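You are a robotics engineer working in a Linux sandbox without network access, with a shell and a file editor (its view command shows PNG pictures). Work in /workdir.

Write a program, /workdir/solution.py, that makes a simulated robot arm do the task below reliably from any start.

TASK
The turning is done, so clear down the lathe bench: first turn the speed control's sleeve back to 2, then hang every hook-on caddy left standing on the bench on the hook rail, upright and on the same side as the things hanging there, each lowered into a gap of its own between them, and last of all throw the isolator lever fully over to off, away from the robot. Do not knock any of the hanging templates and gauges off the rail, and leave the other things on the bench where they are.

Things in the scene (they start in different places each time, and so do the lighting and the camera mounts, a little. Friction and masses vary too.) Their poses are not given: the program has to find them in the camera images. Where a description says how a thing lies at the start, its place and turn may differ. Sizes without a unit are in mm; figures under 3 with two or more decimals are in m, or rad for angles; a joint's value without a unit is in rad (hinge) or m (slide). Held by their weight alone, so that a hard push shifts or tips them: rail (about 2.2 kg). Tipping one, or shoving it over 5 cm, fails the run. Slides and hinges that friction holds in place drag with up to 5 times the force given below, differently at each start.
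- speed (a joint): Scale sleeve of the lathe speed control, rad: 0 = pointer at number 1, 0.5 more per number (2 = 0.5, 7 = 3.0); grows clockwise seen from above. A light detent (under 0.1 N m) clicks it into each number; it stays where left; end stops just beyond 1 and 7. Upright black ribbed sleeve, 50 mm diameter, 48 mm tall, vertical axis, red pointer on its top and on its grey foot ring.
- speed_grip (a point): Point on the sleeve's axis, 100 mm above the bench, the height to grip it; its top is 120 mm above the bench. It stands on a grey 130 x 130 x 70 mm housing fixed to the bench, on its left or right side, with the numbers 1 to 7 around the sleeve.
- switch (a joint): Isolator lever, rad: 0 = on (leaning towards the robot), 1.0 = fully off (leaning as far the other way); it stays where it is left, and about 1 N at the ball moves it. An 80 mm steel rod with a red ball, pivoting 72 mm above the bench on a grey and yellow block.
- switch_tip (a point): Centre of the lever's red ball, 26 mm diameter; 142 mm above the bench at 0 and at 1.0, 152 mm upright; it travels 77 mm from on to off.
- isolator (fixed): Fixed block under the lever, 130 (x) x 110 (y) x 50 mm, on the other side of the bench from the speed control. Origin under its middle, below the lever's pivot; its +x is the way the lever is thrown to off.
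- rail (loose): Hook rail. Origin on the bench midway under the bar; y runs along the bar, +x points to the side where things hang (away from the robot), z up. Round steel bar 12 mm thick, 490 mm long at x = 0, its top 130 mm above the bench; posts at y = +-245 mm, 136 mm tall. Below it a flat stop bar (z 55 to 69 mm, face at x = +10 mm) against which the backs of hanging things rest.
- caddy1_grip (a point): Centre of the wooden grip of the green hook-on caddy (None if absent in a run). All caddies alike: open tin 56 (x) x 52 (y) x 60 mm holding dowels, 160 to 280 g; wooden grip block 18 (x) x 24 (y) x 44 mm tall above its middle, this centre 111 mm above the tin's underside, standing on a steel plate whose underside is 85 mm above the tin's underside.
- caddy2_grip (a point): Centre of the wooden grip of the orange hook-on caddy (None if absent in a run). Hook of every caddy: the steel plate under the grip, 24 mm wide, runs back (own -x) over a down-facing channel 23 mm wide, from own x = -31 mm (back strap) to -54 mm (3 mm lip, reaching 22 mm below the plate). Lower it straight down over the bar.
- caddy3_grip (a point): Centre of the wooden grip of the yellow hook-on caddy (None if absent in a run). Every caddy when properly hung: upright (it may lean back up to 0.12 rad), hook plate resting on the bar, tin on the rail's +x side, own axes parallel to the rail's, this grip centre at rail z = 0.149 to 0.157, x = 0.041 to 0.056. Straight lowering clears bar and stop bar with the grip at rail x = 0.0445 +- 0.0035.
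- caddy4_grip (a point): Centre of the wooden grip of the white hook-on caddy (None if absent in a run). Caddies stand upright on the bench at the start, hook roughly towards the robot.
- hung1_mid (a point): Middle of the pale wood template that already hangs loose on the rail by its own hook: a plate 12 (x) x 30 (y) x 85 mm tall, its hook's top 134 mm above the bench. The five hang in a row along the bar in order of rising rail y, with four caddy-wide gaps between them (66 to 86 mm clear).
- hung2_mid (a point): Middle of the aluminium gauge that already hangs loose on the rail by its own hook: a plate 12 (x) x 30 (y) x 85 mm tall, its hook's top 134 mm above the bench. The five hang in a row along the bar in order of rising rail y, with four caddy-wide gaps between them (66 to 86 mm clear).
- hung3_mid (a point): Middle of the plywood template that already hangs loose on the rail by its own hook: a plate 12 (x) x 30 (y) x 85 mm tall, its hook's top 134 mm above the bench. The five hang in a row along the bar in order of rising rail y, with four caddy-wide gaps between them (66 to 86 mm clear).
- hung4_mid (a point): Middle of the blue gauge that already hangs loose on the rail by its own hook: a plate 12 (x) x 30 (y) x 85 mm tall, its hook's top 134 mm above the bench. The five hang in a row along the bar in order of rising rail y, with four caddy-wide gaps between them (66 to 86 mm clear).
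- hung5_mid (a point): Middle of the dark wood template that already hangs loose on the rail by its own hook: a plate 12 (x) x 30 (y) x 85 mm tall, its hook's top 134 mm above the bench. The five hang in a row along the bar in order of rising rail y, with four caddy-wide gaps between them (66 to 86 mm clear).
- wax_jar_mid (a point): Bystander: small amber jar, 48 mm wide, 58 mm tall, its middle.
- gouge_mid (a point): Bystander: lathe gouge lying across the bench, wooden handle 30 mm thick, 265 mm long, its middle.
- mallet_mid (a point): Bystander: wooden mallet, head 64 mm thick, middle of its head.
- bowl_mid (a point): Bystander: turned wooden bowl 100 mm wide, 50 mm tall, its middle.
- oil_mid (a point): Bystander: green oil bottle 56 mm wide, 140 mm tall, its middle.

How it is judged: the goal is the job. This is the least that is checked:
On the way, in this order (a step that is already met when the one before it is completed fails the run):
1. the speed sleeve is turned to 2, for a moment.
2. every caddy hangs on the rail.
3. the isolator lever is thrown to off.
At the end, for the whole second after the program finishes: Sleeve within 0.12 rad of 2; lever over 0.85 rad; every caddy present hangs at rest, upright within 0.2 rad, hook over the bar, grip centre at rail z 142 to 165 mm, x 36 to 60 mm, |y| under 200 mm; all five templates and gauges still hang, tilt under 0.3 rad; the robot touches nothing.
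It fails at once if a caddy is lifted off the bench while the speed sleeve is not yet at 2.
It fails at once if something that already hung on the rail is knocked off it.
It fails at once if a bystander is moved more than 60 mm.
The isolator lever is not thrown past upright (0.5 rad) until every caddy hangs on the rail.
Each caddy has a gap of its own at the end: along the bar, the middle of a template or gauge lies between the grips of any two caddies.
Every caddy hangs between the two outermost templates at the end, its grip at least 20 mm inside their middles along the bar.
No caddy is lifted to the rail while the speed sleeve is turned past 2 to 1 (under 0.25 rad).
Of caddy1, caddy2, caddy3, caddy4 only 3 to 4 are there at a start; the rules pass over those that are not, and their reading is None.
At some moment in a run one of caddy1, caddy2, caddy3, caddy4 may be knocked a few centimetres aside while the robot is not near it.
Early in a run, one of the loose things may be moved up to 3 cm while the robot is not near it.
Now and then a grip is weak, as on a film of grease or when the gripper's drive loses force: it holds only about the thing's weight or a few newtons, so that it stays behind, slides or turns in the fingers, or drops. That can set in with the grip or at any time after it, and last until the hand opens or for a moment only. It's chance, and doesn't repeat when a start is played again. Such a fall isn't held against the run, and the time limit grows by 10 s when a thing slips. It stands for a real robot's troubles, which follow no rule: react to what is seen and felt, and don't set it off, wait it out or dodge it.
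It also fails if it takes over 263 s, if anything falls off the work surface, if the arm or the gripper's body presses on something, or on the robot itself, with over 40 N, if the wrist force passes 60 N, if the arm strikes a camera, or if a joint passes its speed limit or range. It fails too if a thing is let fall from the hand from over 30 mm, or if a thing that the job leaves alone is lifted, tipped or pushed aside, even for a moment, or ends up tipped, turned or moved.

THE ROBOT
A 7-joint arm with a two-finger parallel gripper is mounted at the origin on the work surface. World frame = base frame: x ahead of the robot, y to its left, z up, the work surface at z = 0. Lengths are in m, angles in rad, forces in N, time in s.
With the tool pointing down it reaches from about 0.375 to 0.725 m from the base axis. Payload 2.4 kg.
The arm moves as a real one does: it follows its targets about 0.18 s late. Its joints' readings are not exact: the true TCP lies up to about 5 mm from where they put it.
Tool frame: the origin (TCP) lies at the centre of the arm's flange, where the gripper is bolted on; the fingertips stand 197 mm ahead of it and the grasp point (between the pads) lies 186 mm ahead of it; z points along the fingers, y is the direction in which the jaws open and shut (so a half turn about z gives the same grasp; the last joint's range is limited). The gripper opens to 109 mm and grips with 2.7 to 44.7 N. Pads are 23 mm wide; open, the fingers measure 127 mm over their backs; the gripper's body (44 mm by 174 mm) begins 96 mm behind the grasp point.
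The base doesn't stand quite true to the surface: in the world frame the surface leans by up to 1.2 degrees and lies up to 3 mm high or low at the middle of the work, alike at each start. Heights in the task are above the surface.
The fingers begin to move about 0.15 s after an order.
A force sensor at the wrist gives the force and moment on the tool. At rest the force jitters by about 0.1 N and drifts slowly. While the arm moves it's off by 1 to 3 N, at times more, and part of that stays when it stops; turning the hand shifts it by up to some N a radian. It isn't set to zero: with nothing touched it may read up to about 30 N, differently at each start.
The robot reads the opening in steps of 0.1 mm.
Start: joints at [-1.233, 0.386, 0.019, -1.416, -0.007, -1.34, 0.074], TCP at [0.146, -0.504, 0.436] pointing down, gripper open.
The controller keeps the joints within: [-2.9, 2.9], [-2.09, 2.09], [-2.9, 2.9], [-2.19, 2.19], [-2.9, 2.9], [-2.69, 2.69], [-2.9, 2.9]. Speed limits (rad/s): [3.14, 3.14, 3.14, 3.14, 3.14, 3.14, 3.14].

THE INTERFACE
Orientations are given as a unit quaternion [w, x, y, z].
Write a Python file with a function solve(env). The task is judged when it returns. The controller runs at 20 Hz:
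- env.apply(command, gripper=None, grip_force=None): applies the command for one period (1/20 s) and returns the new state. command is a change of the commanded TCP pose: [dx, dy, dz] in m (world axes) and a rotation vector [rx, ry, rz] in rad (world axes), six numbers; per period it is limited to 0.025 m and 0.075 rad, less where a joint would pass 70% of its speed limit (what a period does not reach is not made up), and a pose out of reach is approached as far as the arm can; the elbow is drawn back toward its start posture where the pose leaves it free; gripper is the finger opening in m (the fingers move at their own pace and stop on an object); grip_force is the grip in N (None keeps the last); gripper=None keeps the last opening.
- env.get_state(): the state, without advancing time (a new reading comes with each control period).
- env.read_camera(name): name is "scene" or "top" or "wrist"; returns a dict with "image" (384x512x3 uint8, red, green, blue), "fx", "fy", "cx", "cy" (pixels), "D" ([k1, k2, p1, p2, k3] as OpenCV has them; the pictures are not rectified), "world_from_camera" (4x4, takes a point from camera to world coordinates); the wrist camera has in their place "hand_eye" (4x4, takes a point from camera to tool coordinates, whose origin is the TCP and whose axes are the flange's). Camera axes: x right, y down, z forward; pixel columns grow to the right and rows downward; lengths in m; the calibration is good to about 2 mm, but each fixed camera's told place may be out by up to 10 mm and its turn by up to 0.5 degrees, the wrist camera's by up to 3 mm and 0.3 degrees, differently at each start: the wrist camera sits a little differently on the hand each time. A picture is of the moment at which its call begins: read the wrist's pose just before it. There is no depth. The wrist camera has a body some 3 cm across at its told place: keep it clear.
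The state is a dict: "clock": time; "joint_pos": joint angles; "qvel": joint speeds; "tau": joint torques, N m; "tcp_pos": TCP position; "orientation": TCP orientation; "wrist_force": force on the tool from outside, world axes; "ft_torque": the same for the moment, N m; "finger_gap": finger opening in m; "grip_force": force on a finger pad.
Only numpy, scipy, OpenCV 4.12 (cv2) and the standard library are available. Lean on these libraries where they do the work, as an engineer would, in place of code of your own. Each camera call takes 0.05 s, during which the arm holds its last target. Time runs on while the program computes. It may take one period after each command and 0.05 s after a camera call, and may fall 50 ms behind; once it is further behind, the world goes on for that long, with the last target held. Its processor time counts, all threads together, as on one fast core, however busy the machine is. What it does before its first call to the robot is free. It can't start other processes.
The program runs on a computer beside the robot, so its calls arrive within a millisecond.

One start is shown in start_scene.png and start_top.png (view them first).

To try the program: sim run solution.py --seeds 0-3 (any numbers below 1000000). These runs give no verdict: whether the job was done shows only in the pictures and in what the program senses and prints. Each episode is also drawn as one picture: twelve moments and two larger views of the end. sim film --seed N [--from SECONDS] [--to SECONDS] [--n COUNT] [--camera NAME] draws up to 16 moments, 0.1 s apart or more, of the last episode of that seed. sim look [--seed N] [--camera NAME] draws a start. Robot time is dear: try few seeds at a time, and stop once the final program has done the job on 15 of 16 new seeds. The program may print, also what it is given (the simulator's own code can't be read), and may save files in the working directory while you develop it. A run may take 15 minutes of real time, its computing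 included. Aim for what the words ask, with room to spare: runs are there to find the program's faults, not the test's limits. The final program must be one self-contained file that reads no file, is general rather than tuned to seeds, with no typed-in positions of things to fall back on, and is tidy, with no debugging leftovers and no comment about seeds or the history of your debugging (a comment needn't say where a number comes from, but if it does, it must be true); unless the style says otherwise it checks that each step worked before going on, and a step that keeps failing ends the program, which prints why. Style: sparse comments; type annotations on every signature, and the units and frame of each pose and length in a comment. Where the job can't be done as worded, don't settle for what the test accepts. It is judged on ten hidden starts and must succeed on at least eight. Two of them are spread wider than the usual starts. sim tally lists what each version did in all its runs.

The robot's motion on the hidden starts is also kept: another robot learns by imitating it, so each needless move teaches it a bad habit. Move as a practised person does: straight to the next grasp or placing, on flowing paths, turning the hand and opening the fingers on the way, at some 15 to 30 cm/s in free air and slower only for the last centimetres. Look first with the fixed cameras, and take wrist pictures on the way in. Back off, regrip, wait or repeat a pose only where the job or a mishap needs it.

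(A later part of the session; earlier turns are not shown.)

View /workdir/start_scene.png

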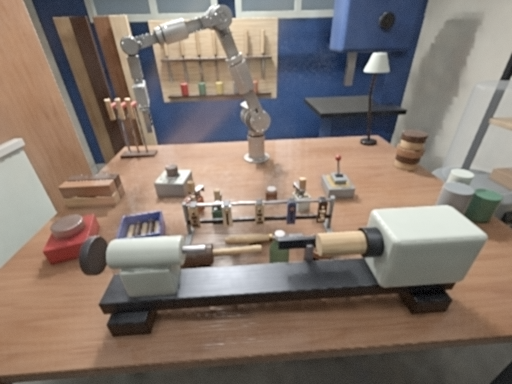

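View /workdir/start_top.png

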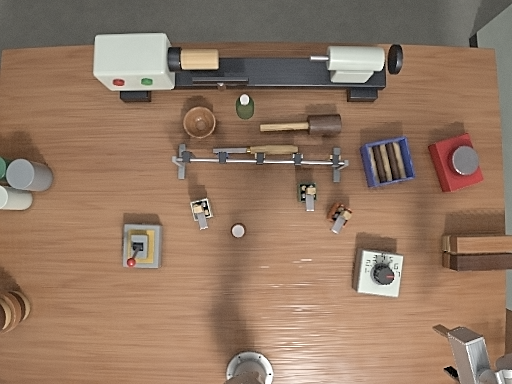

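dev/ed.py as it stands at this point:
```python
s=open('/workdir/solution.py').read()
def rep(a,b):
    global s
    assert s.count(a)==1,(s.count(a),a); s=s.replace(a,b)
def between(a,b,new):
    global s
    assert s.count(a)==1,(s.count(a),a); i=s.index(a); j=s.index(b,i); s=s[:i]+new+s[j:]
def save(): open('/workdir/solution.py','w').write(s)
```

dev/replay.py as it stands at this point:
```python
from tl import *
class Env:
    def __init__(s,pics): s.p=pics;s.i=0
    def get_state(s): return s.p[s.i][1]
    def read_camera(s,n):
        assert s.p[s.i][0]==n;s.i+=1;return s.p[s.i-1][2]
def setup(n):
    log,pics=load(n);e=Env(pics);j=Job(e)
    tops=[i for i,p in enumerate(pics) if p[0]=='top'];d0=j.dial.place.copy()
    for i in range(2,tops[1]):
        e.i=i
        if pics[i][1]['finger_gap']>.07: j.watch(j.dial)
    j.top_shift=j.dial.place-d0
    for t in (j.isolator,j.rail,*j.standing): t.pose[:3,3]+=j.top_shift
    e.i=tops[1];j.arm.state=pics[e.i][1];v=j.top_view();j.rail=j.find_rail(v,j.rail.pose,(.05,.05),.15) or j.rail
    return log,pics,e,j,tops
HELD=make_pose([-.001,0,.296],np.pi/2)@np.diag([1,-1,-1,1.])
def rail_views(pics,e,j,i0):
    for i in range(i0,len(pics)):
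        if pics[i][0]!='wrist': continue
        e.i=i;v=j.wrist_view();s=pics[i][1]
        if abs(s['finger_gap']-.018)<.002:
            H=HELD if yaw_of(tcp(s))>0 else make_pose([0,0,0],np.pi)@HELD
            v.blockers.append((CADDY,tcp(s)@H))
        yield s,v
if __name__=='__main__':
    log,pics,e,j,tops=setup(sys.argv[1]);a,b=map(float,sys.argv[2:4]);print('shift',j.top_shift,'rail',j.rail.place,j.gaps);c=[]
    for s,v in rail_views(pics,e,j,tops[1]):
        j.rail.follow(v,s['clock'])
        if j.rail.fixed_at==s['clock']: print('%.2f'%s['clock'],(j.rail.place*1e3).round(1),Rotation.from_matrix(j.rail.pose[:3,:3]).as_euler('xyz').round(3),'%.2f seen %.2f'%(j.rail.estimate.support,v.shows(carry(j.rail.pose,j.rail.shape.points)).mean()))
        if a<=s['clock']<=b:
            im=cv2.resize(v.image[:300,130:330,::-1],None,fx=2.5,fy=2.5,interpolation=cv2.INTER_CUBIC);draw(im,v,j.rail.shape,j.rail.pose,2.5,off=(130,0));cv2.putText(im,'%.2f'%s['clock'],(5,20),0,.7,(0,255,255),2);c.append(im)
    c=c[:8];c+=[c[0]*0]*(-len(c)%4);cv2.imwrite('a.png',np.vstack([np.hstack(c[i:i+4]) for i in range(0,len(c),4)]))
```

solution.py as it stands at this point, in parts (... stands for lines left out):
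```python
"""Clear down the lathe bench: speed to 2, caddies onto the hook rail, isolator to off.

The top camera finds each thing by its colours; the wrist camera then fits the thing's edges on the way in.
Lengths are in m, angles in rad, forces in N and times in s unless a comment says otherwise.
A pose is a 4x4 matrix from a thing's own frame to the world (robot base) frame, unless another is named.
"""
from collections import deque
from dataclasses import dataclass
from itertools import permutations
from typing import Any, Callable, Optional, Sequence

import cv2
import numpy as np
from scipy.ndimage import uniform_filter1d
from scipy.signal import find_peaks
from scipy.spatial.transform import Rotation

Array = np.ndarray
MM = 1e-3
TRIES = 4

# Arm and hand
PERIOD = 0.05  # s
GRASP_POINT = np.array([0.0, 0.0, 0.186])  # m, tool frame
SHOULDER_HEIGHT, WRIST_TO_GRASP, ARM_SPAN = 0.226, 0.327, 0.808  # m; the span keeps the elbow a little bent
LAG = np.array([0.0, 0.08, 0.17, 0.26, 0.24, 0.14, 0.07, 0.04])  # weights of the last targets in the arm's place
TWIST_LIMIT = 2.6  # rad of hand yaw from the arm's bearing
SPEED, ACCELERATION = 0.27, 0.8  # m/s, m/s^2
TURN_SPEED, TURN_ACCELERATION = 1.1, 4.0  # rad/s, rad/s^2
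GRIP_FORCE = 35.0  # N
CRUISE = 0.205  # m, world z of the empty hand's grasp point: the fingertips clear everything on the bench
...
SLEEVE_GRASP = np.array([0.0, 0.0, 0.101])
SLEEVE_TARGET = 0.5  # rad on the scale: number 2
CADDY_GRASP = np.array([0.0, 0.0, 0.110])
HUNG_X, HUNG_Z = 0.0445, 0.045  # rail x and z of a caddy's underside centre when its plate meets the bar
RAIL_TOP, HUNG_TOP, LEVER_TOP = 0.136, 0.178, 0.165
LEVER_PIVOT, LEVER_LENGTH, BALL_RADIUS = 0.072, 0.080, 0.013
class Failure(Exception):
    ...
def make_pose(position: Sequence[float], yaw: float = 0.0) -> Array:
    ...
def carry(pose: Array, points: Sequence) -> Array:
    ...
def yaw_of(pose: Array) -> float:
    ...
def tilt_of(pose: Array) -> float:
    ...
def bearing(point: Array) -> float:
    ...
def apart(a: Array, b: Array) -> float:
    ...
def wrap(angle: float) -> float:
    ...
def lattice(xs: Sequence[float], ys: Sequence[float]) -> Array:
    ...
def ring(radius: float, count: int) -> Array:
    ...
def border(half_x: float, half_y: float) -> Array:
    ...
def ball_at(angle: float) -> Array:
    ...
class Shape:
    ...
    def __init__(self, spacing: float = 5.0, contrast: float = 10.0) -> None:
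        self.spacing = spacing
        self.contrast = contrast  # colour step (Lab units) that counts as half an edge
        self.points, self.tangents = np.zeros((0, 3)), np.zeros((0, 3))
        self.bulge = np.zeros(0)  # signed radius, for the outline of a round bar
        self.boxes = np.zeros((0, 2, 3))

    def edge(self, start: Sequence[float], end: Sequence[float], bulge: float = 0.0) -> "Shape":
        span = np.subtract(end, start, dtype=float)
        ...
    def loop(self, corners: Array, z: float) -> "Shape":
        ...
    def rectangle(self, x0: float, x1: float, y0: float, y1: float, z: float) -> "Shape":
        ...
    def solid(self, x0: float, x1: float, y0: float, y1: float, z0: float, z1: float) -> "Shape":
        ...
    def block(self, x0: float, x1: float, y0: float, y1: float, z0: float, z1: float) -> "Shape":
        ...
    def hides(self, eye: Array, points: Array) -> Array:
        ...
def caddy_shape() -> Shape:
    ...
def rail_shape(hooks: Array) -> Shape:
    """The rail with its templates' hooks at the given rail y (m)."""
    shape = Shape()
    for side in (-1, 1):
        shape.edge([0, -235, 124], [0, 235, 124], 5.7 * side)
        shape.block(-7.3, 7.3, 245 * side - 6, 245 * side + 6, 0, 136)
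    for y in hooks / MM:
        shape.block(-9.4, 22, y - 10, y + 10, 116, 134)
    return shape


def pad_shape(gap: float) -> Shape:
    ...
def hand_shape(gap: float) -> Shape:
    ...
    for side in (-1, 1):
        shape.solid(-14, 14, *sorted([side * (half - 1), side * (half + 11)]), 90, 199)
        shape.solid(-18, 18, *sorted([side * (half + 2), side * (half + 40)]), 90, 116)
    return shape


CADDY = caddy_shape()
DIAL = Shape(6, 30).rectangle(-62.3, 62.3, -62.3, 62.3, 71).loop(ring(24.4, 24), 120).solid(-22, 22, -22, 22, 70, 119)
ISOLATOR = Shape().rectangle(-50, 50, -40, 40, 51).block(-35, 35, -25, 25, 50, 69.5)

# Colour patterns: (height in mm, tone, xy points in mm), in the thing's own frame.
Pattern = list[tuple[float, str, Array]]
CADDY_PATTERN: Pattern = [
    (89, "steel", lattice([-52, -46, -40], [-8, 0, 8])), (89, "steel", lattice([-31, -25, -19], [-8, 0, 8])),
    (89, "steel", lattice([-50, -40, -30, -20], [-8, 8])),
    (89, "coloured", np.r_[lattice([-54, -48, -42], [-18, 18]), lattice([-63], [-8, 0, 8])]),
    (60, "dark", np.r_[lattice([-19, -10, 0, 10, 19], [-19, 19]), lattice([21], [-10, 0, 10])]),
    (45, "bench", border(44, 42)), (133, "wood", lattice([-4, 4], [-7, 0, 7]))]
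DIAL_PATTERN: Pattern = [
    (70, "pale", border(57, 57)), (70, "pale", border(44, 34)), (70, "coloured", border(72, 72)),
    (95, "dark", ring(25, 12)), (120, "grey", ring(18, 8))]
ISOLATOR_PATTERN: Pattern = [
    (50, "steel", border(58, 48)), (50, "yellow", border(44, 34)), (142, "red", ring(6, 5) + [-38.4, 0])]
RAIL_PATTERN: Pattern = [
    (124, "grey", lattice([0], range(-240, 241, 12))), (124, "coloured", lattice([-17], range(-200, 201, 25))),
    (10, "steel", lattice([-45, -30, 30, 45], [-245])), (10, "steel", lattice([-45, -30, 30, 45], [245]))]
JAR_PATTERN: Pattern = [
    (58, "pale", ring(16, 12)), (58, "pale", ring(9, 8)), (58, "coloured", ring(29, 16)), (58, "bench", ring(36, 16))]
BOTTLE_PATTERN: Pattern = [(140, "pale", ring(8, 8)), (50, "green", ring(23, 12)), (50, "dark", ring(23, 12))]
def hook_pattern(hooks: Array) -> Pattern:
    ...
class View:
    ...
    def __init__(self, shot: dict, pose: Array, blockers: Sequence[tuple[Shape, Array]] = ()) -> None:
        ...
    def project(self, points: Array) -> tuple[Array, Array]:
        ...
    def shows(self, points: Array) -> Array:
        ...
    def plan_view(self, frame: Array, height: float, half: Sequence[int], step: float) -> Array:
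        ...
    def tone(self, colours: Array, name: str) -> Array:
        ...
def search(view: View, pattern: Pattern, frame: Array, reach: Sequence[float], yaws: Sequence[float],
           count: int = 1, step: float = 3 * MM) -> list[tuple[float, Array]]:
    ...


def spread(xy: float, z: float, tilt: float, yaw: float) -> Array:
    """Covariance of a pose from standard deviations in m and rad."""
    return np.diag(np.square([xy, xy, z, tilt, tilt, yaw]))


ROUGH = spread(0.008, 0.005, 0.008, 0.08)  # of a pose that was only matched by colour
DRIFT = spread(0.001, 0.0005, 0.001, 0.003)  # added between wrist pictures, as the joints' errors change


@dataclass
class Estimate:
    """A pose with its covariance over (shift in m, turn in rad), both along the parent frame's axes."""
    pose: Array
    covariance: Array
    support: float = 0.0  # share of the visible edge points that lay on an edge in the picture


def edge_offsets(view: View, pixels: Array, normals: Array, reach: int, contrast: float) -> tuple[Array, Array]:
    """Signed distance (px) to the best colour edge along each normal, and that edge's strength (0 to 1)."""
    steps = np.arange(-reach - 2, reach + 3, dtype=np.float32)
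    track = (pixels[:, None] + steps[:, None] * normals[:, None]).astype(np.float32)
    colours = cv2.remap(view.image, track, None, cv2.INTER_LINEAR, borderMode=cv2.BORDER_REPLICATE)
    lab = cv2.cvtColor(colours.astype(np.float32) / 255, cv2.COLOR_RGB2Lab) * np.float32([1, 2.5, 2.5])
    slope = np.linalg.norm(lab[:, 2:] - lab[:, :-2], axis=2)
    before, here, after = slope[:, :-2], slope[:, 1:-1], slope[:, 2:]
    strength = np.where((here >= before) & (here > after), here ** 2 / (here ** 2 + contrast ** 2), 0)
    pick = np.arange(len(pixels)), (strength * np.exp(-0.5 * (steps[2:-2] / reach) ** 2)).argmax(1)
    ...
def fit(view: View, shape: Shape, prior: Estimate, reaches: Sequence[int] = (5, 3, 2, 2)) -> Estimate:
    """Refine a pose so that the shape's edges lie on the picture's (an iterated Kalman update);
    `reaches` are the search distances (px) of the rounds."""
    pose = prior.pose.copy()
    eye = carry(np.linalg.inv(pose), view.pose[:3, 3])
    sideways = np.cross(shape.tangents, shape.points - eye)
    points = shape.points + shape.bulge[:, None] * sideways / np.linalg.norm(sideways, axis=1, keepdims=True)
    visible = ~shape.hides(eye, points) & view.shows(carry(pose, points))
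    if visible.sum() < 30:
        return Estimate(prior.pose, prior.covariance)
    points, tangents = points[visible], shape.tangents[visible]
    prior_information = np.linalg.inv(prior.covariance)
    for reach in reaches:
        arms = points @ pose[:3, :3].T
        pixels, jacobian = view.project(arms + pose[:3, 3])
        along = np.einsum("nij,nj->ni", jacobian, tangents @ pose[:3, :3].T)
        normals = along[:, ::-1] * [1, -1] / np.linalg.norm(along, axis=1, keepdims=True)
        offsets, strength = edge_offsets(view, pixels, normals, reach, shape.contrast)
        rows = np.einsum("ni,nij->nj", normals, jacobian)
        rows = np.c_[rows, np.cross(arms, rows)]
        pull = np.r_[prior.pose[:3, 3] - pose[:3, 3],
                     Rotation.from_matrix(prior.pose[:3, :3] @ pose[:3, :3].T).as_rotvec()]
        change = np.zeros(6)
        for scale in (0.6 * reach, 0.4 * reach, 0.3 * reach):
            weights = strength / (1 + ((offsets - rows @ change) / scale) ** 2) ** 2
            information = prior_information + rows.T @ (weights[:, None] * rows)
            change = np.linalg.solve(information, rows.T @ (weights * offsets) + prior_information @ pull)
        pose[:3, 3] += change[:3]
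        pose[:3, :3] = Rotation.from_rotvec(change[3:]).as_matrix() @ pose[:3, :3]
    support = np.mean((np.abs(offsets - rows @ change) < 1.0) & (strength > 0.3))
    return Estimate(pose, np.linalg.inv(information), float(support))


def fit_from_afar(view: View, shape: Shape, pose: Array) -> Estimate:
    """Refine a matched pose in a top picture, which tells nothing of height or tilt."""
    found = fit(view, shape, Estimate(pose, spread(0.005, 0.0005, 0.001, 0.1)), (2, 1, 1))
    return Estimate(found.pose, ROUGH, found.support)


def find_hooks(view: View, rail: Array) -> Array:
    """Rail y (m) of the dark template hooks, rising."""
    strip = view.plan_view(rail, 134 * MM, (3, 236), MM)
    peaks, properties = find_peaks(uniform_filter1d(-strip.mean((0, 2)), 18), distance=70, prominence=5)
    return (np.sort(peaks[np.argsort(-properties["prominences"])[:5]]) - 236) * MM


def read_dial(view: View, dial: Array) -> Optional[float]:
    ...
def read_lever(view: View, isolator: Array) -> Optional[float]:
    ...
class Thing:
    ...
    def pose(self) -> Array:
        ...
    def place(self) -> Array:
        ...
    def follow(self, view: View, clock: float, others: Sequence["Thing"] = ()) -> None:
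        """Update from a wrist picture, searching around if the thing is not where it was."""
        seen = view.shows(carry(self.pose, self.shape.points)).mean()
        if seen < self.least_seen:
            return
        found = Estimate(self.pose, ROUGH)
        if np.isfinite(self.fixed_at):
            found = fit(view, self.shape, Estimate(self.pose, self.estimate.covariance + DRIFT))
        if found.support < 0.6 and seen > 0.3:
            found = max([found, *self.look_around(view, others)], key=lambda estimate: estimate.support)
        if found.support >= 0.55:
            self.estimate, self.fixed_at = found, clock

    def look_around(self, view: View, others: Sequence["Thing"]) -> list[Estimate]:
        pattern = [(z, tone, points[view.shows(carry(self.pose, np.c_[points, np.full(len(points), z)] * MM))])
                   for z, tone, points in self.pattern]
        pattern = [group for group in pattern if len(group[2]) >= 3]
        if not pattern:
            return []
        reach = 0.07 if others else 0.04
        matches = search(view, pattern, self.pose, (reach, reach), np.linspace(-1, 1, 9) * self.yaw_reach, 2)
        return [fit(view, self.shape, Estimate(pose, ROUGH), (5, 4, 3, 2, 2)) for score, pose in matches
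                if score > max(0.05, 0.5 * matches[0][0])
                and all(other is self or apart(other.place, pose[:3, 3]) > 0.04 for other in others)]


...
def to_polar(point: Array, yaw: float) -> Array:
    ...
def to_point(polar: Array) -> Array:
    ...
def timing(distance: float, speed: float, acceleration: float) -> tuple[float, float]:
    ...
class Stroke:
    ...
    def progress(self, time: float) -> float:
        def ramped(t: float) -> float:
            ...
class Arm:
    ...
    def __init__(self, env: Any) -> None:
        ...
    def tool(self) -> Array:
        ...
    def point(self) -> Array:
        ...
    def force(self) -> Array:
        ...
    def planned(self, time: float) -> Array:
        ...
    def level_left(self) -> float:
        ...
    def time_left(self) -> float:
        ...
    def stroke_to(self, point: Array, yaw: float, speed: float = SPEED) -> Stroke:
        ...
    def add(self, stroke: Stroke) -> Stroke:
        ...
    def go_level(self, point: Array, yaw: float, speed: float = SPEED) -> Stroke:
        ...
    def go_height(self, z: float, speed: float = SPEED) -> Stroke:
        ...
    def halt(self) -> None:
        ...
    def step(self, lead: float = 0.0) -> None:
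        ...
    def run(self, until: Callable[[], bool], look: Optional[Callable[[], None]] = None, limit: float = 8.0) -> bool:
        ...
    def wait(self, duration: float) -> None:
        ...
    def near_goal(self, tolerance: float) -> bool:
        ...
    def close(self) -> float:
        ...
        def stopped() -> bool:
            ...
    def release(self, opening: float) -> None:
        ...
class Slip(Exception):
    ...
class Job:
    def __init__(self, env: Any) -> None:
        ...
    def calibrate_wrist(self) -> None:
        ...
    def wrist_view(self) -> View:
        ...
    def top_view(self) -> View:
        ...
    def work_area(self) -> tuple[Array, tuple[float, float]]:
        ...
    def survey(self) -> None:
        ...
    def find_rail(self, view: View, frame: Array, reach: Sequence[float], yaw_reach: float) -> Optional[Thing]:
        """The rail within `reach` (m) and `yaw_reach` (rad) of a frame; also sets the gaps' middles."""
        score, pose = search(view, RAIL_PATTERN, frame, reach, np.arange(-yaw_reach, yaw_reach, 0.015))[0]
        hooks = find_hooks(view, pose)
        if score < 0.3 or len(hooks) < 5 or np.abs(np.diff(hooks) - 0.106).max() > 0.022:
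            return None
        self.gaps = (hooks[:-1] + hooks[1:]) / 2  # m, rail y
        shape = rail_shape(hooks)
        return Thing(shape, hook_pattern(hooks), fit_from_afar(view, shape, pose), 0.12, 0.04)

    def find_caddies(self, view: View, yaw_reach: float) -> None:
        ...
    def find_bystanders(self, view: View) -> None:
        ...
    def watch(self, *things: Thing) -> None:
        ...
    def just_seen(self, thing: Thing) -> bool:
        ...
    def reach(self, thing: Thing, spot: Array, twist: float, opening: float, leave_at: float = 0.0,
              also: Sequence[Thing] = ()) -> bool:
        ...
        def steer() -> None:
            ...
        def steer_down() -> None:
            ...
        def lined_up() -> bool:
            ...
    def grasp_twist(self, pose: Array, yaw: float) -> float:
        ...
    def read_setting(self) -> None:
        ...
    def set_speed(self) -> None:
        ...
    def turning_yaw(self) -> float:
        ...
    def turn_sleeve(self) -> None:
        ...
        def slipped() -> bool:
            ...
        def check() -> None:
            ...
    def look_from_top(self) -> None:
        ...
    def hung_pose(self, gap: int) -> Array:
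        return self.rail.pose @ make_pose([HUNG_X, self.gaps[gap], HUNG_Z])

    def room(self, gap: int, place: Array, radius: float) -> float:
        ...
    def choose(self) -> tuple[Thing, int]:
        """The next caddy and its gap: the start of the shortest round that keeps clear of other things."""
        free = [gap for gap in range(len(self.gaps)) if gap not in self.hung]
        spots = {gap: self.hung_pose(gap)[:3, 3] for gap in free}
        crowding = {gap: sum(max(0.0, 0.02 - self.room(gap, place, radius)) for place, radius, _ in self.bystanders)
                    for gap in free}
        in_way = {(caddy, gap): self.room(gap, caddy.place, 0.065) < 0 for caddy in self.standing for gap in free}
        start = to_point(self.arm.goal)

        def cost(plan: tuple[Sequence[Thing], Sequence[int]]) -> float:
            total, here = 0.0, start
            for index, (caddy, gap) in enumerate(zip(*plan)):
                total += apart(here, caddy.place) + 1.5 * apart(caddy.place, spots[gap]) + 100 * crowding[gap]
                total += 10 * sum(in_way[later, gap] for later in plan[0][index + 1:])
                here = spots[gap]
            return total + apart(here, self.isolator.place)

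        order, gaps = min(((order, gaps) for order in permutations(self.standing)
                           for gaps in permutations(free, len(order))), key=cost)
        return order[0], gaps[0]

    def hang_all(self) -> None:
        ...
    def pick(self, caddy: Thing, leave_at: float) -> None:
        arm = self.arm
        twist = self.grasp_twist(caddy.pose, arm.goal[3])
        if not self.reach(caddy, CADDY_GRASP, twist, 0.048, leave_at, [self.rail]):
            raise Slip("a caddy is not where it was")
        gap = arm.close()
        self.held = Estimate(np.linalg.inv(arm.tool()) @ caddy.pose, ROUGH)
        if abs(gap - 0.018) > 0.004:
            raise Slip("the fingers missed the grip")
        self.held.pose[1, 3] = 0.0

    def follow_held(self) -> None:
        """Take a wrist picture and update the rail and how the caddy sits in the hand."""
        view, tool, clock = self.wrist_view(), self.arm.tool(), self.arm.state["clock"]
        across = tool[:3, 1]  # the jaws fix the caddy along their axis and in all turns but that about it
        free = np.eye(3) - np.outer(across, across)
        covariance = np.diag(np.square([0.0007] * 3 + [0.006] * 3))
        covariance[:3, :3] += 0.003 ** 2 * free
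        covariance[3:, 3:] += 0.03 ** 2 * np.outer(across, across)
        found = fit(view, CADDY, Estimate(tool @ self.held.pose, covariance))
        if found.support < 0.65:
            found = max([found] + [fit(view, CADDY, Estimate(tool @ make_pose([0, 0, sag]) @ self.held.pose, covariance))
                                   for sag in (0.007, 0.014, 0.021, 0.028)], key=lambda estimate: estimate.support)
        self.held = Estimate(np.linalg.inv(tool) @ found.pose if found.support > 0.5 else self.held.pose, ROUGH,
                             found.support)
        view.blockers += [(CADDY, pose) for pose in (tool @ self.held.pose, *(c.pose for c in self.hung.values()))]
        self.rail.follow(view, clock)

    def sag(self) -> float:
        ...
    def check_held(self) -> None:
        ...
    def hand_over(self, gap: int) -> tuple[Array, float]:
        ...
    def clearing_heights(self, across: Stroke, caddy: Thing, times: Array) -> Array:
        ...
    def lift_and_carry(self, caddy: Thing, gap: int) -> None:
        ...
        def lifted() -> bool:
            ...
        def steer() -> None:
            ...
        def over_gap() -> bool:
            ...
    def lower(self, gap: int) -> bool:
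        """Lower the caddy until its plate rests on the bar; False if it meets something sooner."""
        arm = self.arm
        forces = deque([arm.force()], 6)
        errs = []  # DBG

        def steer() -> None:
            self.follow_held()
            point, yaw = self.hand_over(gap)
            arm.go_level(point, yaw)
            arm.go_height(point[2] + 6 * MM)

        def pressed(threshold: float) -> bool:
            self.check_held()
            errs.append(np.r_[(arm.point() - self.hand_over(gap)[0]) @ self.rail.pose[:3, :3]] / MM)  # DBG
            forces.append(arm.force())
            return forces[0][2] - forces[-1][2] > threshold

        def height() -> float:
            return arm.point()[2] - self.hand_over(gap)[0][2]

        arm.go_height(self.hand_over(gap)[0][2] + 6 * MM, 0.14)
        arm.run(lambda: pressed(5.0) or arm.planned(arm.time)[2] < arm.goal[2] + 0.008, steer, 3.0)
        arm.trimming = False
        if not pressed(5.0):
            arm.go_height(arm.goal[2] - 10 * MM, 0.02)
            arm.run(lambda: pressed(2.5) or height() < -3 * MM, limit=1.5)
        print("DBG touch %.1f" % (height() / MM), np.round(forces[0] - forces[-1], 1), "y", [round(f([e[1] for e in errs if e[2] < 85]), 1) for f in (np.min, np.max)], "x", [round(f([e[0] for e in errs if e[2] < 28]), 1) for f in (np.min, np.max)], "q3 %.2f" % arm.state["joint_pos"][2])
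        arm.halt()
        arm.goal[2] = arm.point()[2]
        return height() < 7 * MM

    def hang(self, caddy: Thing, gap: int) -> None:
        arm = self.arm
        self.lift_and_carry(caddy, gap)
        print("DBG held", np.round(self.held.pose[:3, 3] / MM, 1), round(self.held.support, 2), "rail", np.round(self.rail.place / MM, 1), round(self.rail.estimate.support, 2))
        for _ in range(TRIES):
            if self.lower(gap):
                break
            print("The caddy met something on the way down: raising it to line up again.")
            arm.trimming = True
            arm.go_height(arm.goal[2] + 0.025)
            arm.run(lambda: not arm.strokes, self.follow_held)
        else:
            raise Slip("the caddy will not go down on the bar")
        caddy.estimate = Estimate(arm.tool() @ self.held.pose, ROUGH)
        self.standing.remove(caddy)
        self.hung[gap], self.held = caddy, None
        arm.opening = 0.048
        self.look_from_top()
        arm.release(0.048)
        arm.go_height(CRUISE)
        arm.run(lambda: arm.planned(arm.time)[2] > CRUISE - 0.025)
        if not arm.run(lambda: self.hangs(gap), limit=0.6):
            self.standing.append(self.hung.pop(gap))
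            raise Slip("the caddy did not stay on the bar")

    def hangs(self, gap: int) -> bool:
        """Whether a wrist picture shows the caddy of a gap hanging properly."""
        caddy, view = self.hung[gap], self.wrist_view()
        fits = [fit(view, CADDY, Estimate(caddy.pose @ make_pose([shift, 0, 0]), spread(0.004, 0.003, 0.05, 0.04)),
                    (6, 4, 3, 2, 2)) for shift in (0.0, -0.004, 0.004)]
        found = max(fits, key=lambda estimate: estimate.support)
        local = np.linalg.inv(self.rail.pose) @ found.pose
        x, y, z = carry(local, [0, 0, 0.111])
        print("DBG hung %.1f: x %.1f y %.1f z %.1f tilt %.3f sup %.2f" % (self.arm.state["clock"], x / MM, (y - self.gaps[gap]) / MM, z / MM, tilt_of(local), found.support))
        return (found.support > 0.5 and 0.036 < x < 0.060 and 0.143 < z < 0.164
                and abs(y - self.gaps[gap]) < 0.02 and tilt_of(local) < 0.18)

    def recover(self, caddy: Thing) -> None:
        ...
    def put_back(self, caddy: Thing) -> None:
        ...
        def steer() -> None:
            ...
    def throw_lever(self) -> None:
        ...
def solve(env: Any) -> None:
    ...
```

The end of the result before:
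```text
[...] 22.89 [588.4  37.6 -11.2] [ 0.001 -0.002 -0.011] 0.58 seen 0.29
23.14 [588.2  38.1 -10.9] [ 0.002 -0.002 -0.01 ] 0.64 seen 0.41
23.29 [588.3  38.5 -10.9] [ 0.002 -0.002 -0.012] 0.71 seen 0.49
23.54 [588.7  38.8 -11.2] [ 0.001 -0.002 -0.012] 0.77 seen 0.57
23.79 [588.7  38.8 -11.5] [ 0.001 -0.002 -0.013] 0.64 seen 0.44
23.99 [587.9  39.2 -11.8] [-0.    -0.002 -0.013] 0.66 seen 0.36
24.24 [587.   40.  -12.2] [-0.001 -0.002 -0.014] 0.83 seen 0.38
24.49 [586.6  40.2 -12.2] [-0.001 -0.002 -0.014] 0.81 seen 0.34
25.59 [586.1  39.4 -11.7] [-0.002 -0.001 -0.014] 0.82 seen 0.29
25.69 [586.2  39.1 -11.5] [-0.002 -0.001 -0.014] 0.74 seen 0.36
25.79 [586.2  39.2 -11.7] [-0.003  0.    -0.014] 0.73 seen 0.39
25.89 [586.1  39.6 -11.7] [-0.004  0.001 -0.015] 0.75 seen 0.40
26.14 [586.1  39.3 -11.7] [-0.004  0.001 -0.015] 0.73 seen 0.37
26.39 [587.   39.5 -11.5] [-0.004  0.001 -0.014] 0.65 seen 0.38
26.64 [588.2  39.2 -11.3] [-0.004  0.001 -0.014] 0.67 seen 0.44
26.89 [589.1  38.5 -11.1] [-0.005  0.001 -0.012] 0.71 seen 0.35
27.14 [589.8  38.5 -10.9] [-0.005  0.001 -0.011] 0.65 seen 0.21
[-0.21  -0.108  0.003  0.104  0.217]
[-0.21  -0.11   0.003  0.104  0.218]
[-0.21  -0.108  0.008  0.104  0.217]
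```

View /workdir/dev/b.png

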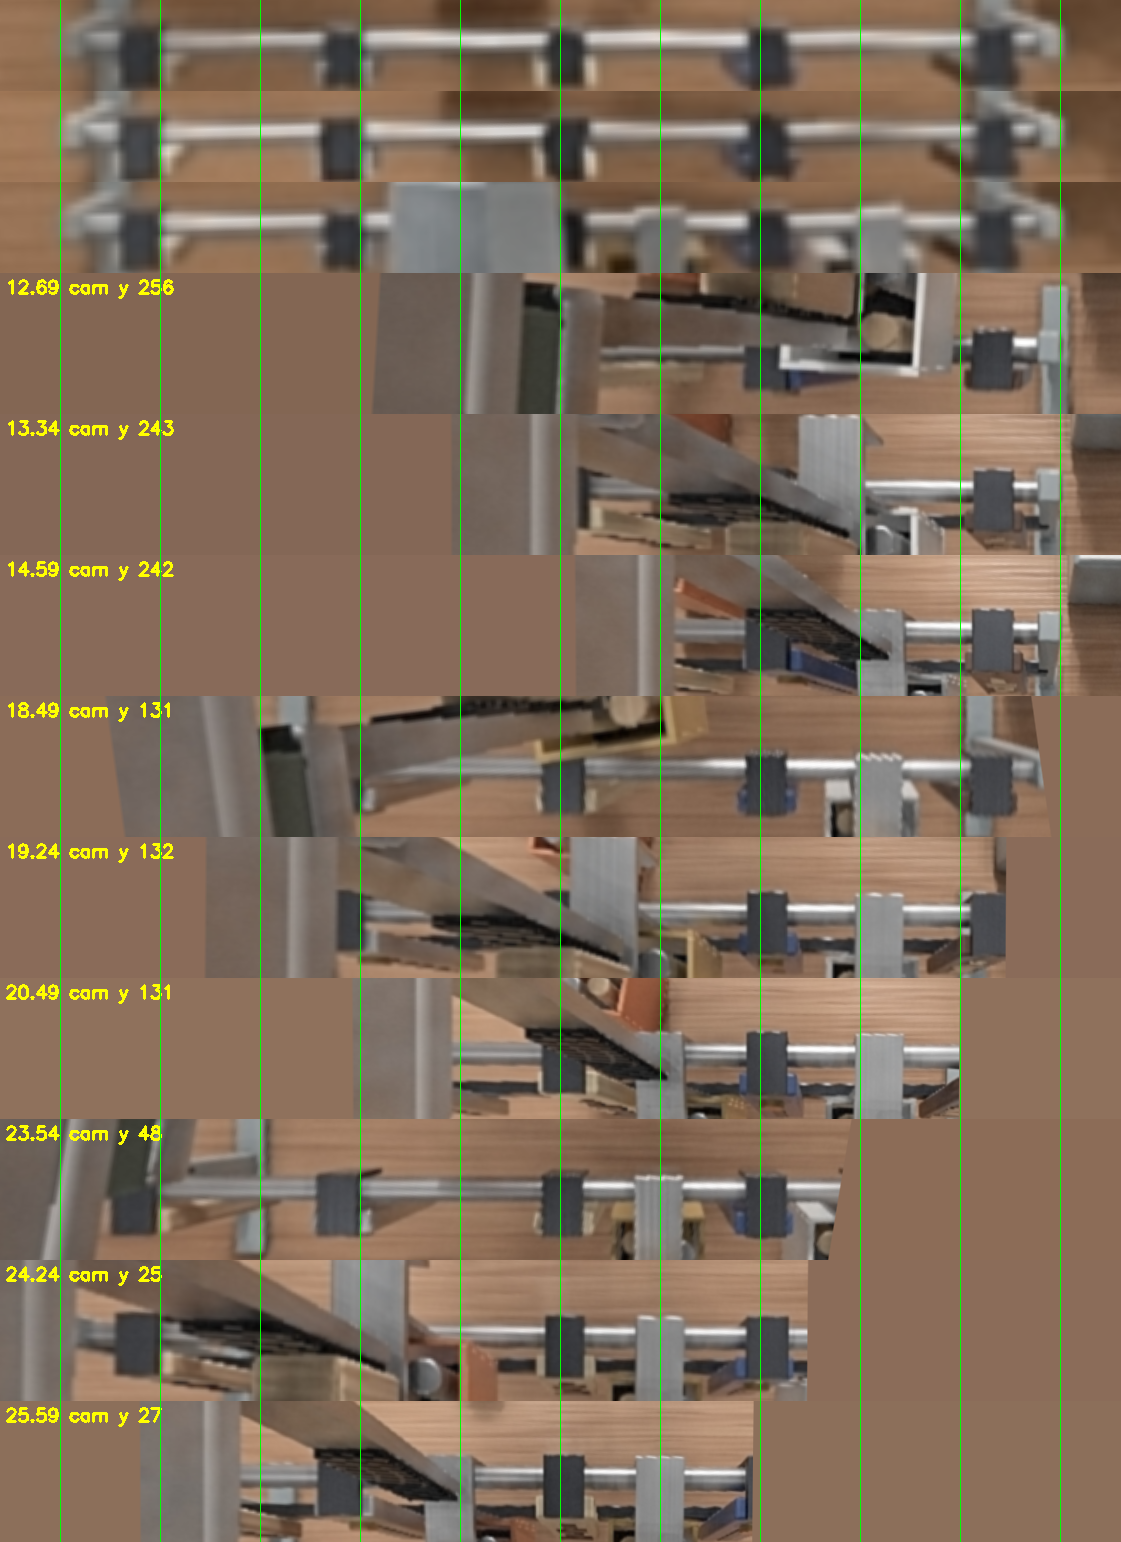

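```bash
cd /workdir/dev; python3 - <<'E'
from ed import *
rep('''        self.boxes = np.zeros((0, 2, 3))

''','''        self.boxes = np.zeros((0, 2, 3))
        self.sliders: list[slice] = []  # runs of points that can slide together along y

''')
rep('''    for y in hooks / MM:
        shape.block(-9.4, 22, y - 10, y + 10, 116, 134)
''','''    shape.spacing = 3.5
    for y in hooks / MM:
        first = len(shape.points)
        shape.block(-9.3, 22, y - 10, y + 10, 116, 134)
        shape.sliders.append(slice(first, len(shape.points)))
''')
rep("rectangle(-62.3, 62.3, -62.3, 62.3, 71).loop(ring(24.4, 24), 120)","rectangle(-61.6, 61.6, -61.6, 61.6, 71).loop(ring(24, 24), 120)")
rep("from dataclasses import dataclass","from dataclasses import dataclass, field, replace")
rep("from scipy.ndimage","from scipy.linalg import block_diag\nfrom scipy.ndimage")
rep('''    """A pose with its covariance over (shift in m, turn in rad), both along the parent frame's axes."""''','''    """A pose and its shape's slides (m). The covariance is over shift (m), turn (rad), both on world axes,
    and the slides."""''')
rep('''lay on an edge in the picture
''','''lay on an edge in the picture
    slides: Array = field(default_factory=lambda: np.zeros(0))

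    def loosened(self, extra: Array) -> "Estimate":
        """With more uncertainty in the pose."""
        return replace(self, covariance=self.covariance + block_diag(extra, 1e-8 * np.eye(len(self.slides))), support=0.0)


def rough(shape: Shape, pose: Array) -> Estimate:
    """The estimate for a pose that was only matched by colour or from afar."""
    count = len(shape.sliders)
    return Estimate(pose, block_diag(spread(0.008, 0.004, 0.006, 0.08), 0.002 ** 2 * np.eye(count)), 0.0, np.zeros(count))
''')
between("ROUGH = spread(","DRIFT =","")
rep("DRIFT = spread(0.001, 0.0005, 0.001, 0.003)","DRIFT = spread(0.0008, 0.0003, 0.0003, 0.002)")
between("    pose = prior.pose.copy()\n","def find_hooks",'''    pose, slides = prior.pose.copy(), prior.slides.copy()
    eye = carry(np.linalg.inv(pose), view.pose[:3, 3])
    sideways = np.cross(shape.tangents, shape.points - eye)
    points = shape.points + shape.bulge[:, None] * sideways / np.linalg.norm(sideways, axis=1, keepdims=True)
    visible = ~shape.hides(eye, points) & view.shows(carry(pose, points))
    if visible.sum() < 30:
        return replace(prior, support=0.0)
    sliding = np.zeros((len(points), len(slides)))
    for column, run in zip(sliding.T, shape.sliders):
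        column[run] = 1.0
    points, tangents, sliding = points[visible], shape.tangents[visible], sliding[visible]
    prior_information = np.linalg.inv(prior.covariance)
    for reach in reaches:
        arms = points @ pose[:3, :3].T + np.outer(sliding @ slides, pose[:3, 1])
        pixels, jacobian = view.project(arms + pose[:3, 3])
        along = np.einsum("nij,nj->ni", jacobian, tangents @ pose[:3, :3].T)
        normals = along[:, ::-1] * [1, -1] / np.linalg.norm(along, axis=1, keepdims=True)
        offsets, strength = edge_offsets(view, pixels, normals, reach, shape.contrast)
        rows = np.einsum("ni,nij->nj", normals, jacobian)
        rows = np.c_[rows, np.cross(arms, rows), sliding * (rows @ pose[:3, 1])[:, None]]
        pull = np.r_[prior.pose[:3, 3] - pose[:3, 3],
                     Rotation.from_matrix(prior.pose[:3, :3] @ pose[:3, :3].T).as_rotvec(), prior.slides - slides]
        change = np.zeros(len(pull))
        for scale in (0.6 * reach, 0.4 * reach, 0.3 * reach):
            weights = strength / (1 + ((offsets - rows @ change) / scale) ** 2) ** 2
            information = prior_information + rows.T @ (weights[:, None] * rows)
            change = np.linalg.solve(information, rows.T @ (weights * offsets) + prior_information @ pull)
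        pose[:3, 3] += change[:3]
        pose[:3, :3] = Rotation.from_rotvec(change[3:6]).as_matrix() @ pose[:3, :3]
        slides += change[6:]
    on_edge = (np.abs(offsets - rows @ change) < 1.0) & (strength > 0.3)
    if len(slides):  # a bar's long edges say nothing of the place along it
        on_edge = on_edge[sliding.any(1)]
    return Estimate(pose, np.linalg.inv(information), float(on_edge.sum() / max(len(on_edge), 25)), slides)


def fit_from_afar(view: View, shape: Shape, pose: Array) -> Estimate:
    """Refine a matched pose in a top picture, which tells nothing of height or tilt."""
    found = fit(view, shape, Estimate(pose, spread(0.005, 0.0005, 0.001, 0.1)), (2, 1, 1))
    return replace(rough(shape, found.pose), support=found.support)


def find_bar(view: View, rail: Array) -> Array:
    """A matched rail pose moved onto the middle line of its grey bar."""
    grey = view.tone(view.plan_view(rail, 124 * MM, (16, 190), MM), "grey")
    xs, ys = np.arange(-16, 17) * MM, np.arange(-190, 191) * MM
    widths = grey.sum(0)
    bare = np.abs(widths - np.median(widths)) < 2.5
    slope, shift = theilslopes((xs @ grey[:, bare] / (widths[bare] + 1e-6))[::3], ys[bare][::3], method="joint")[:2]
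    return rail @ make_pose([shift, 0, 0], -slope)


''')
rep("from scipy.spatial.transform import Rotation","from scipy.spatial.transform import Rotation\nfrom scipy.stats import theilslopes")
rep('''        found = Estimate(self.pose, ROUGH)
        if np.isfinite(self.fixed_at):
            found = fit(view, self.shape, Estimate(self.pose, self.estimate.covariance + DRIFT))
''','''        found = self.estimate.loosened(DRIFT)
        if np.isfinite(self.fixed_at):
            found = fit(view, self.shape, found)
''')
rep('''        if found.support < 0.6 and seen > 0.3:
            found = max([found, *self.look_around(view, others)], key=lambda estimate: estimate.support)
        if found.support >= 0.55:
            self.estimate, self.fixed_at = found, clock
''','''        if found.support < 0.55 and seen > 0.3:
            found = max([found, *self.look_around(view, others)], key=lambda estimate: estimate.support)
            found.support -= 0.05  # a fresh match must be the more convincing
        if found.support >= 0.55:
            self.estimate, self.fixed_at = found, clock
''')
rep("fit(view, self.shape, Estimate(pose, ROUGH), (5, 4, 3, 2, 2)) for score, pose in matches","fit(view, self.shape, replace(self.estimate.loosened(JUMP), pose=pose), (5, 4, 3, 2, 2))\n                for score, pose in matches")
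rep("as the joints' errors change\n","as the joints' errors change\nJUMP = spread(0.008, 0.001, 0.001, 0.08)  # added when a thing is found somewhere new\n")
rep('''        hooks = find_hooks(view, pose)
''','''        pose = find_bar(view, pose)
        hooks = find_hooks(view, pose)
''')
rep('''        self.gaps = (hooks[:-1] + hooks[1:]) / 2  # m, rail y
        shape = rail_shape(hooks)
        return Thing(shape, hook_pattern(hooks), fit_from_afar(view, shape, pose), 0.12, 0.04)''','''        self.hooks, shape = hooks, rail_shape(hooks)  # m, rail y
        return Thing(shape, hook_pattern(hooks), rough(shape, pose), 0.12, 0.04)''')
rep("also sets the gaps' middles","also notes where its hooks are")
rep('''        return self.rail.pose @ make_pose([HUNG_X, self.gaps[gap], HUNG_Z])''','''        """Where a caddy belongs in the gap between two hooks."""
        middle = (self.hooks + self.rail.estimate.slides)[gap:gap + 2].mean()
        return self.rail.pose @ make_pose([HUNG_X, middle, HUNG_Z])''')
rep("range(len(self.gaps))","range(len(self.hooks) - 1)")
import ed
ed.s=ed.s.replace("(y - self.gaps[gap])","y").replace("abs(y - self.gaps[gap])","abs(y)").replace("absy","abs(y)")
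rep('''        local = np.linalg.inv(self.rail.pose) @ found.pose
        x, y, z = carry(local, [0, 0, 0.111])''','''        local = np.linalg.inv(self.hung_pose(gap)) @ found.pose
        x, y, z = carry(local, [0, 0, 0.111]) + [HUNG_X, 0, HUNG_Z]  # grip from the rail's foot, mid-gap''')
rep("self.held = Estimate(np.linalg.inv(arm.tool()) @ caddy.pose, ROUGH)","self.held = rough(CADDY, np.linalg.inv(arm.tool()) @ caddy.pose)")
rep('''        self.held = Estimate(np.linalg.inv(tool) @ found.pose if found.support > 0.5 else self.held.pose, ROUGH,
                             found.support)''','''        if found.support > 0.5:
            self.held = replace(found, pose=np.linalg.inv(tool) @ found.pose)''')
rep("caddy.estimate = Estimate(arm.tool() @ self.held.pose, ROUGH)","caddy.estimate = rough(CADDY, arm.tool() @ self.held.pose)")
rep('''np.round(forces[0] - forces[-1], 1), "y", [round(f([e[1] for e in errs if e[2] < 85]), 1) for f in (np.min, np.max)], "x", [round(f([e[0] for e in errs if e[2] < 28]), 1)''','''np.round(forces[0] - forces[-1], 1), "y", [round(f([0] + [e[1] for e in errs if e[2] < 85]), 1) for f in (np.min, np.max)], "x", [round(f([0] + [e[0] for e in errs if e[2] < 28]), 1)''')
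save()
E
grep -n "abs(y\|absy\|ROUGH\|self.gaps" ../solution.py; sed -i 's/j.gaps/j.hooks/; s/j.rail.estimate.support,v.shows(carry(j.rail.pose,j.rail.shape.points)).mean()))/j.rail.estimate.support,v.shows(carry(j.rail.pose,j.rail.shape.points)).mean()),(j.rail.estimate.slides*1e3).round(1))/' replay.py; for n in 2893 0305 5080; do python3 replay.py $n 12 14 | awk 'NR<4||NR%3==0'; done
```

```text
1089:                and abs(y) < 0.02 and tilt_of(local) < 0.18)
shift [-0.0104 -0.002  -0.0099] rail [ 0.586   0.0401 -0.0099] [-0.211 -0.11   0.003  0.104  0.218]
9.69 [585.1  38.2  -7.5] [-0.     0.    -0.004] 0.80 seen 0.42 [ 0.   0.   0.  -0.6 -1.3]
9.89 [584.9  38.2  -7.1] [-0.     0.    -0.005] 0.92 seen 0.42 [ 0.   0.   0.  -0.5 -1.3]
11.94 [585.7  38.8  -7.2] [ 0.002  0.    -0.007] 0.75 seen 0.41 [ 0.   0.   0.  -0.8 -1.4]
12.69 [586.9  40.   -7.5] [ 0.002 -0.    -0.009] 0.75 seen 0.20 [ 0.   0.   0.  -1.1 -1.4]
13.34 [587.   40.7  -7.7] [ 0.001 -0.    -0.009] 0.87 seen 0.20 [ 0.   0.   0.  -1.1 -1.4]
14.99 [585.8  40.2  -7.9] [ 0.    -0.001 -0.011] 0.96 seen 0.31 [ 0.   0.   0.  -1.1 -1.4]
15.69 [585.7  39.2  -8.2] [-0.001 -0.001 -0.011] 0.81 seen 0.49 [ 0.   0.   0.2 -1.1 -1.4]
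17.54 [587.7  38.9  -7.4] [-0.002 -0.003 -0.011] 0.93 seen 0.24 [ 0.   0.   0.5 -0.8 -1.4]
18.24 [588.4  39.   -7.2] [-0.003 -0.003 -0.012] 0.70 seen 0.59 [ 0.   0.   0.4 -0.6 -1.4]
18.99 [587.5  40.2  -7.3] [-0.003 -0.003 -0.013] 0.80 seen 0.34 [ 0.   0.   0.3 -0.6 -1.5]
20.49 [587.   40.   -7.6] [-0.003 -0.004 -0.012] 0.87 seen 0.30 [ 0.   0.   0.2 -0.6 -1.5]
21.14 [586.4  39.2  -7.6] [-0.003 -0.003 -0.016] 0.80 seen 0.47 [ 0.   0.  -0.1 -0.6 -1.4]
21.79 [587.1  38.6  -7.6] [-0.003 -0.004 -0.014] 0.87 seen 0.37 [ 0.   2.2 -0.4 -0.6 -1.5]
23.14 [587.3  38.3  -7.1] [-0.003 -0.004 -0.013] 0.87 seen 0.39 [ 0.   2.5 -0.3 -0.6 -1.5]
23.79 [588.8  39.1  -7. ] [-0.003 -0.004 -0.014] 0.83 seen 0.46 [ 0.   2.1 -0.5 -0.5 -1.5]
24.49 [588.1  39.9  -7.4] [-0.003 -0.004 -0.014] 0.96 seen 0.34 [ 0.   1.9 -0.5 -0.5 -1.5]
25.79 [587.6  39.3  -7.6] [-0.003 -0.004 -0.014] 0.84 seen 0.39 [ 0.   2.  -0.6 -0.5 -1.5]
26.39 [588.2  38.2  -7.9] [-0.003 -0.004 -0.014] 0.87 seen 0.38 [ 0.   1.7 -0.5 -0.5 -1.5]
27.14 [589.7  38.5  -8. ] [-0.003 -0.004 -0.013] 0.90 seen 0.21 [ 0.4  1.5 -0.6 -0.5 -1.5]
shift [-0.0028  0.0081 -0.01  ] rail [ 0.6159  0.119  -0.01  ] [-0.206 -0.095  0.006  0.111  0.217]
9.63 [615.6 116.3 -11. ] [-0.    -0.     0.044] 0.68 seen 0.46 [ 0.   0.  -0.   0.4 -0.5]
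9.88 [616.  116.  -11.4] [-0.001 -0.     0.044] 0.68 seen 0.39 [ 0.   0.  -0.   0.1 -0.6]
10.58 [617.  116.  -11.3] [-0.001 -0.001  0.046] 0.79 seen 0.28 [ 0.   0.  -0.   0.1 -0.3]
11.93 [617.1 116.6  -9.8] [ 0.    -0.002  0.048] 0.83 seen 0.25 [ 0.   0.  -0.   0.6 -0.2]
12.58 [617.3 116.9  -9.9] [ 0.    -0.002  0.046] 0.75 seen 0.29 [ 0.   0.  -0.   0.3 -0.2]
13.23 [616.9 116.4 -10.2] [ 0.002 -0.002  0.044] 0.84 seen 0.37 [ 0.   0.  -0.  -0.1 -0.1]
14.23 [616.8 116.  -10.4] [ 0.002 -0.001  0.044] 0.90 seen 0.25 [ 0.   0.  -0.2 -0.2 -0. ]
14.88 [616.6 115.9 -10.4] [ 0.001 -0.001  0.043] 0.81 seen 0.25 [ 0.   0.  -0.8 -0.1  0. ]
15.78 [616.3 115.8 -10.9] [ 0.001 -0.001  0.043] 0.97 seen 0.25 [ 0.   0.  -1.  -0.2  0.1]
16.68 [616.2 115.8 -11.2] [ 0.    -0.001  0.043] 0.91 seen 0.25 [ 0.   0.  -1.2 -0.2  0.1]
18.68 [617.  116.1 -11.2] [-0.    -0.001  0.042] 0.60 seen 0.39 [ 0.   0.  -1.2 -0.2  0.1]
19.43 [616.8 115.7 -11.4] [-0.    -0.001  0.043] 0.76 seen 0.24 [ 0.   0.  -1.3 -0.2  0.1]
25.75 [616.3 115.7 -11.2] [ 0.001 -0.002  0.042] 0.57 seen 0.22 [ 0.5  0.  -1.3 -0.2  0. ]
26.75 [618.7 116.1  -8.7] [-0.003 -0.002  0.041] 0.83 seen 0.37 [-0.7 -0.3  0.1  0.2 -0. ]
27.40 [617.2 115.8  -9.3] [-0.003 -0.001  0.043] 0.92 seen 0.37 [-0.7 -0.2  0.4  0.1 -0.1]
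28.95 [616.9 115.4 -10.2] [-0.003 -0.001  0.044] 0.80 seen 0.37 [-0.7  0.   0.5 -0.1 -0.1]
29.70 [616.8 116.  -10. ] [-0.003 -0.     0.044] 0.69 seen 0.54 [-0.7 -0.   0.4 -0.3  0.1]
30.45 [616.7 115.8 -10.3] [-0.003  0.     0.043] 0.78 seen 0.28 [-0.7 -0.1  0.3 -0.2  0.1]
31.85 [616.8 115.7 -10.1] [-0.002 -0.     0.044] 0.89 seen 0.27 [-0.7 -0.   0.4 -0.1 -0. ]
32.50 [616.9 116.2 -10.2] [-0.003 -0.     0.043] 0.73 seen 0.30 [-0.7 -0.   0.4 -0.1  0. ]
33.15 [616.6 116.2  -9.9] [-0.002  0.     0.044] 0.72 seen 0.38 [-0.7 -0.   0.4 -0.2  0.2]
shift [ 0.0049 -0.0132 -0.0025] rail [ 0.6323  0.0198 -0.0025] [-0.214 -0.107 -0.002  0.103  0.212]
9.69 [634.   20.7  -4.5] [0.    0.    0.005] 0.78 seen 0.39 [-0.  -0.2  0.   0.   0. ]
9.94 [634.4  20.5  -5. ] [0.    0.    0.005] 0.97 seen 0.26 [-0.1 -0.1  0.   0.   0. ]
10.59 [634.3  20.6  -5.7] [-0.001  0.001  0.003] 0.84 seen 0.32 [-0.4 -0.4  0.6  0.   0. ]
12.34 [634.2  20.7  -5.5] [-0.001  0.002  0.004] 0.87 seen 0.47 [-0.3 -0.3  0.4  0.   0. ]
12.99 [633.1  20.4  -5.9] [-0.     0.003  0.003] 0.73 seen 0.45 [-0.3 -0.1  0.5  0.   0. ]
14.34 [633.3  19.7  -7. ] [-0.001  0.003  0.003] 0.93 seen 0.31 [-0.4  0.   0.8  0.   0. ]
15.34 [633.1  19.9  -6.7] [-0.001  0.003  0.002] 0.73 seen 0.45 [-0.4  0.   0.7  0.   0. ]
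16.69 [633.4  19.6  -7.2] [-0.001  0.003  0.003] 0.91 seen 0.31 [-0.4 -0.   0.8  0.   0. ]
17.34 [633.1  20.   -7.2] [-0.002  0.003  0.002] 0.82 seen 0.53 [-0.5 -0.2  0.6  0.7  0. ]
18.04 [633.4  20.2  -7.5] [-0.002  0.004  0.002] 0.92 seen 0.36 [-0.5 -0.2  0.6  0.9  0. ]
19.74 [633.2  20.1  -7.6] [-0.002  0.004  0.003] 0.79 seen 0.36 [-0.5 -0.2  0.5  1.   0. ]
20.49 [632.6  20.4  -7.5] [-0.002  0.005  0.002] 0.88 seen 0.51 [-0.7 -0.4  0.4  0.7  1.2]
21.19 [632.2  21.2  -7. ] [-0.002  0.005  0.004] 0.78 seen 0.39 [-1.  -0.7 -0.1  0.   0.3]
22.54 [632.4  21.   -7.2] [-0.003  0.005  0.005] 0.75 seen 0.40 [-1.1 -0.9 -0.3 -0.1  0.2]
23.24 [632.5  21.4  -7. ] [-0.003  0.005  0.003] 0.83 seen 0.44 [-1.1 -0.9 -0.3 -0.1  0.2]
23.99 [633.   21.4  -6.8] [-0.002  0.006  0.003] 0.83 seen 0.34 [-1.1 -0.9 -0.3 -0.3  0.3]
25.79 [633.   21.3  -6.9] [-0.002  0.006  0.003] 0.81 seen 0.37 [-1.1 -0.9 -0.2 -0.4  0.3]
26.54 [631.9  21.8  -7. ] [-0.003  0.006  0.004] 0.83 seen 0.23 [-1.1 -0.9 -0.3 -0.4  0.2]
27.19 [631.1  21.2  -7. ] [-0.003  0.006  0.006] 0.80 seen 0.16 [-1.1 -0.9 -0.3 -0.4  0.2]
```

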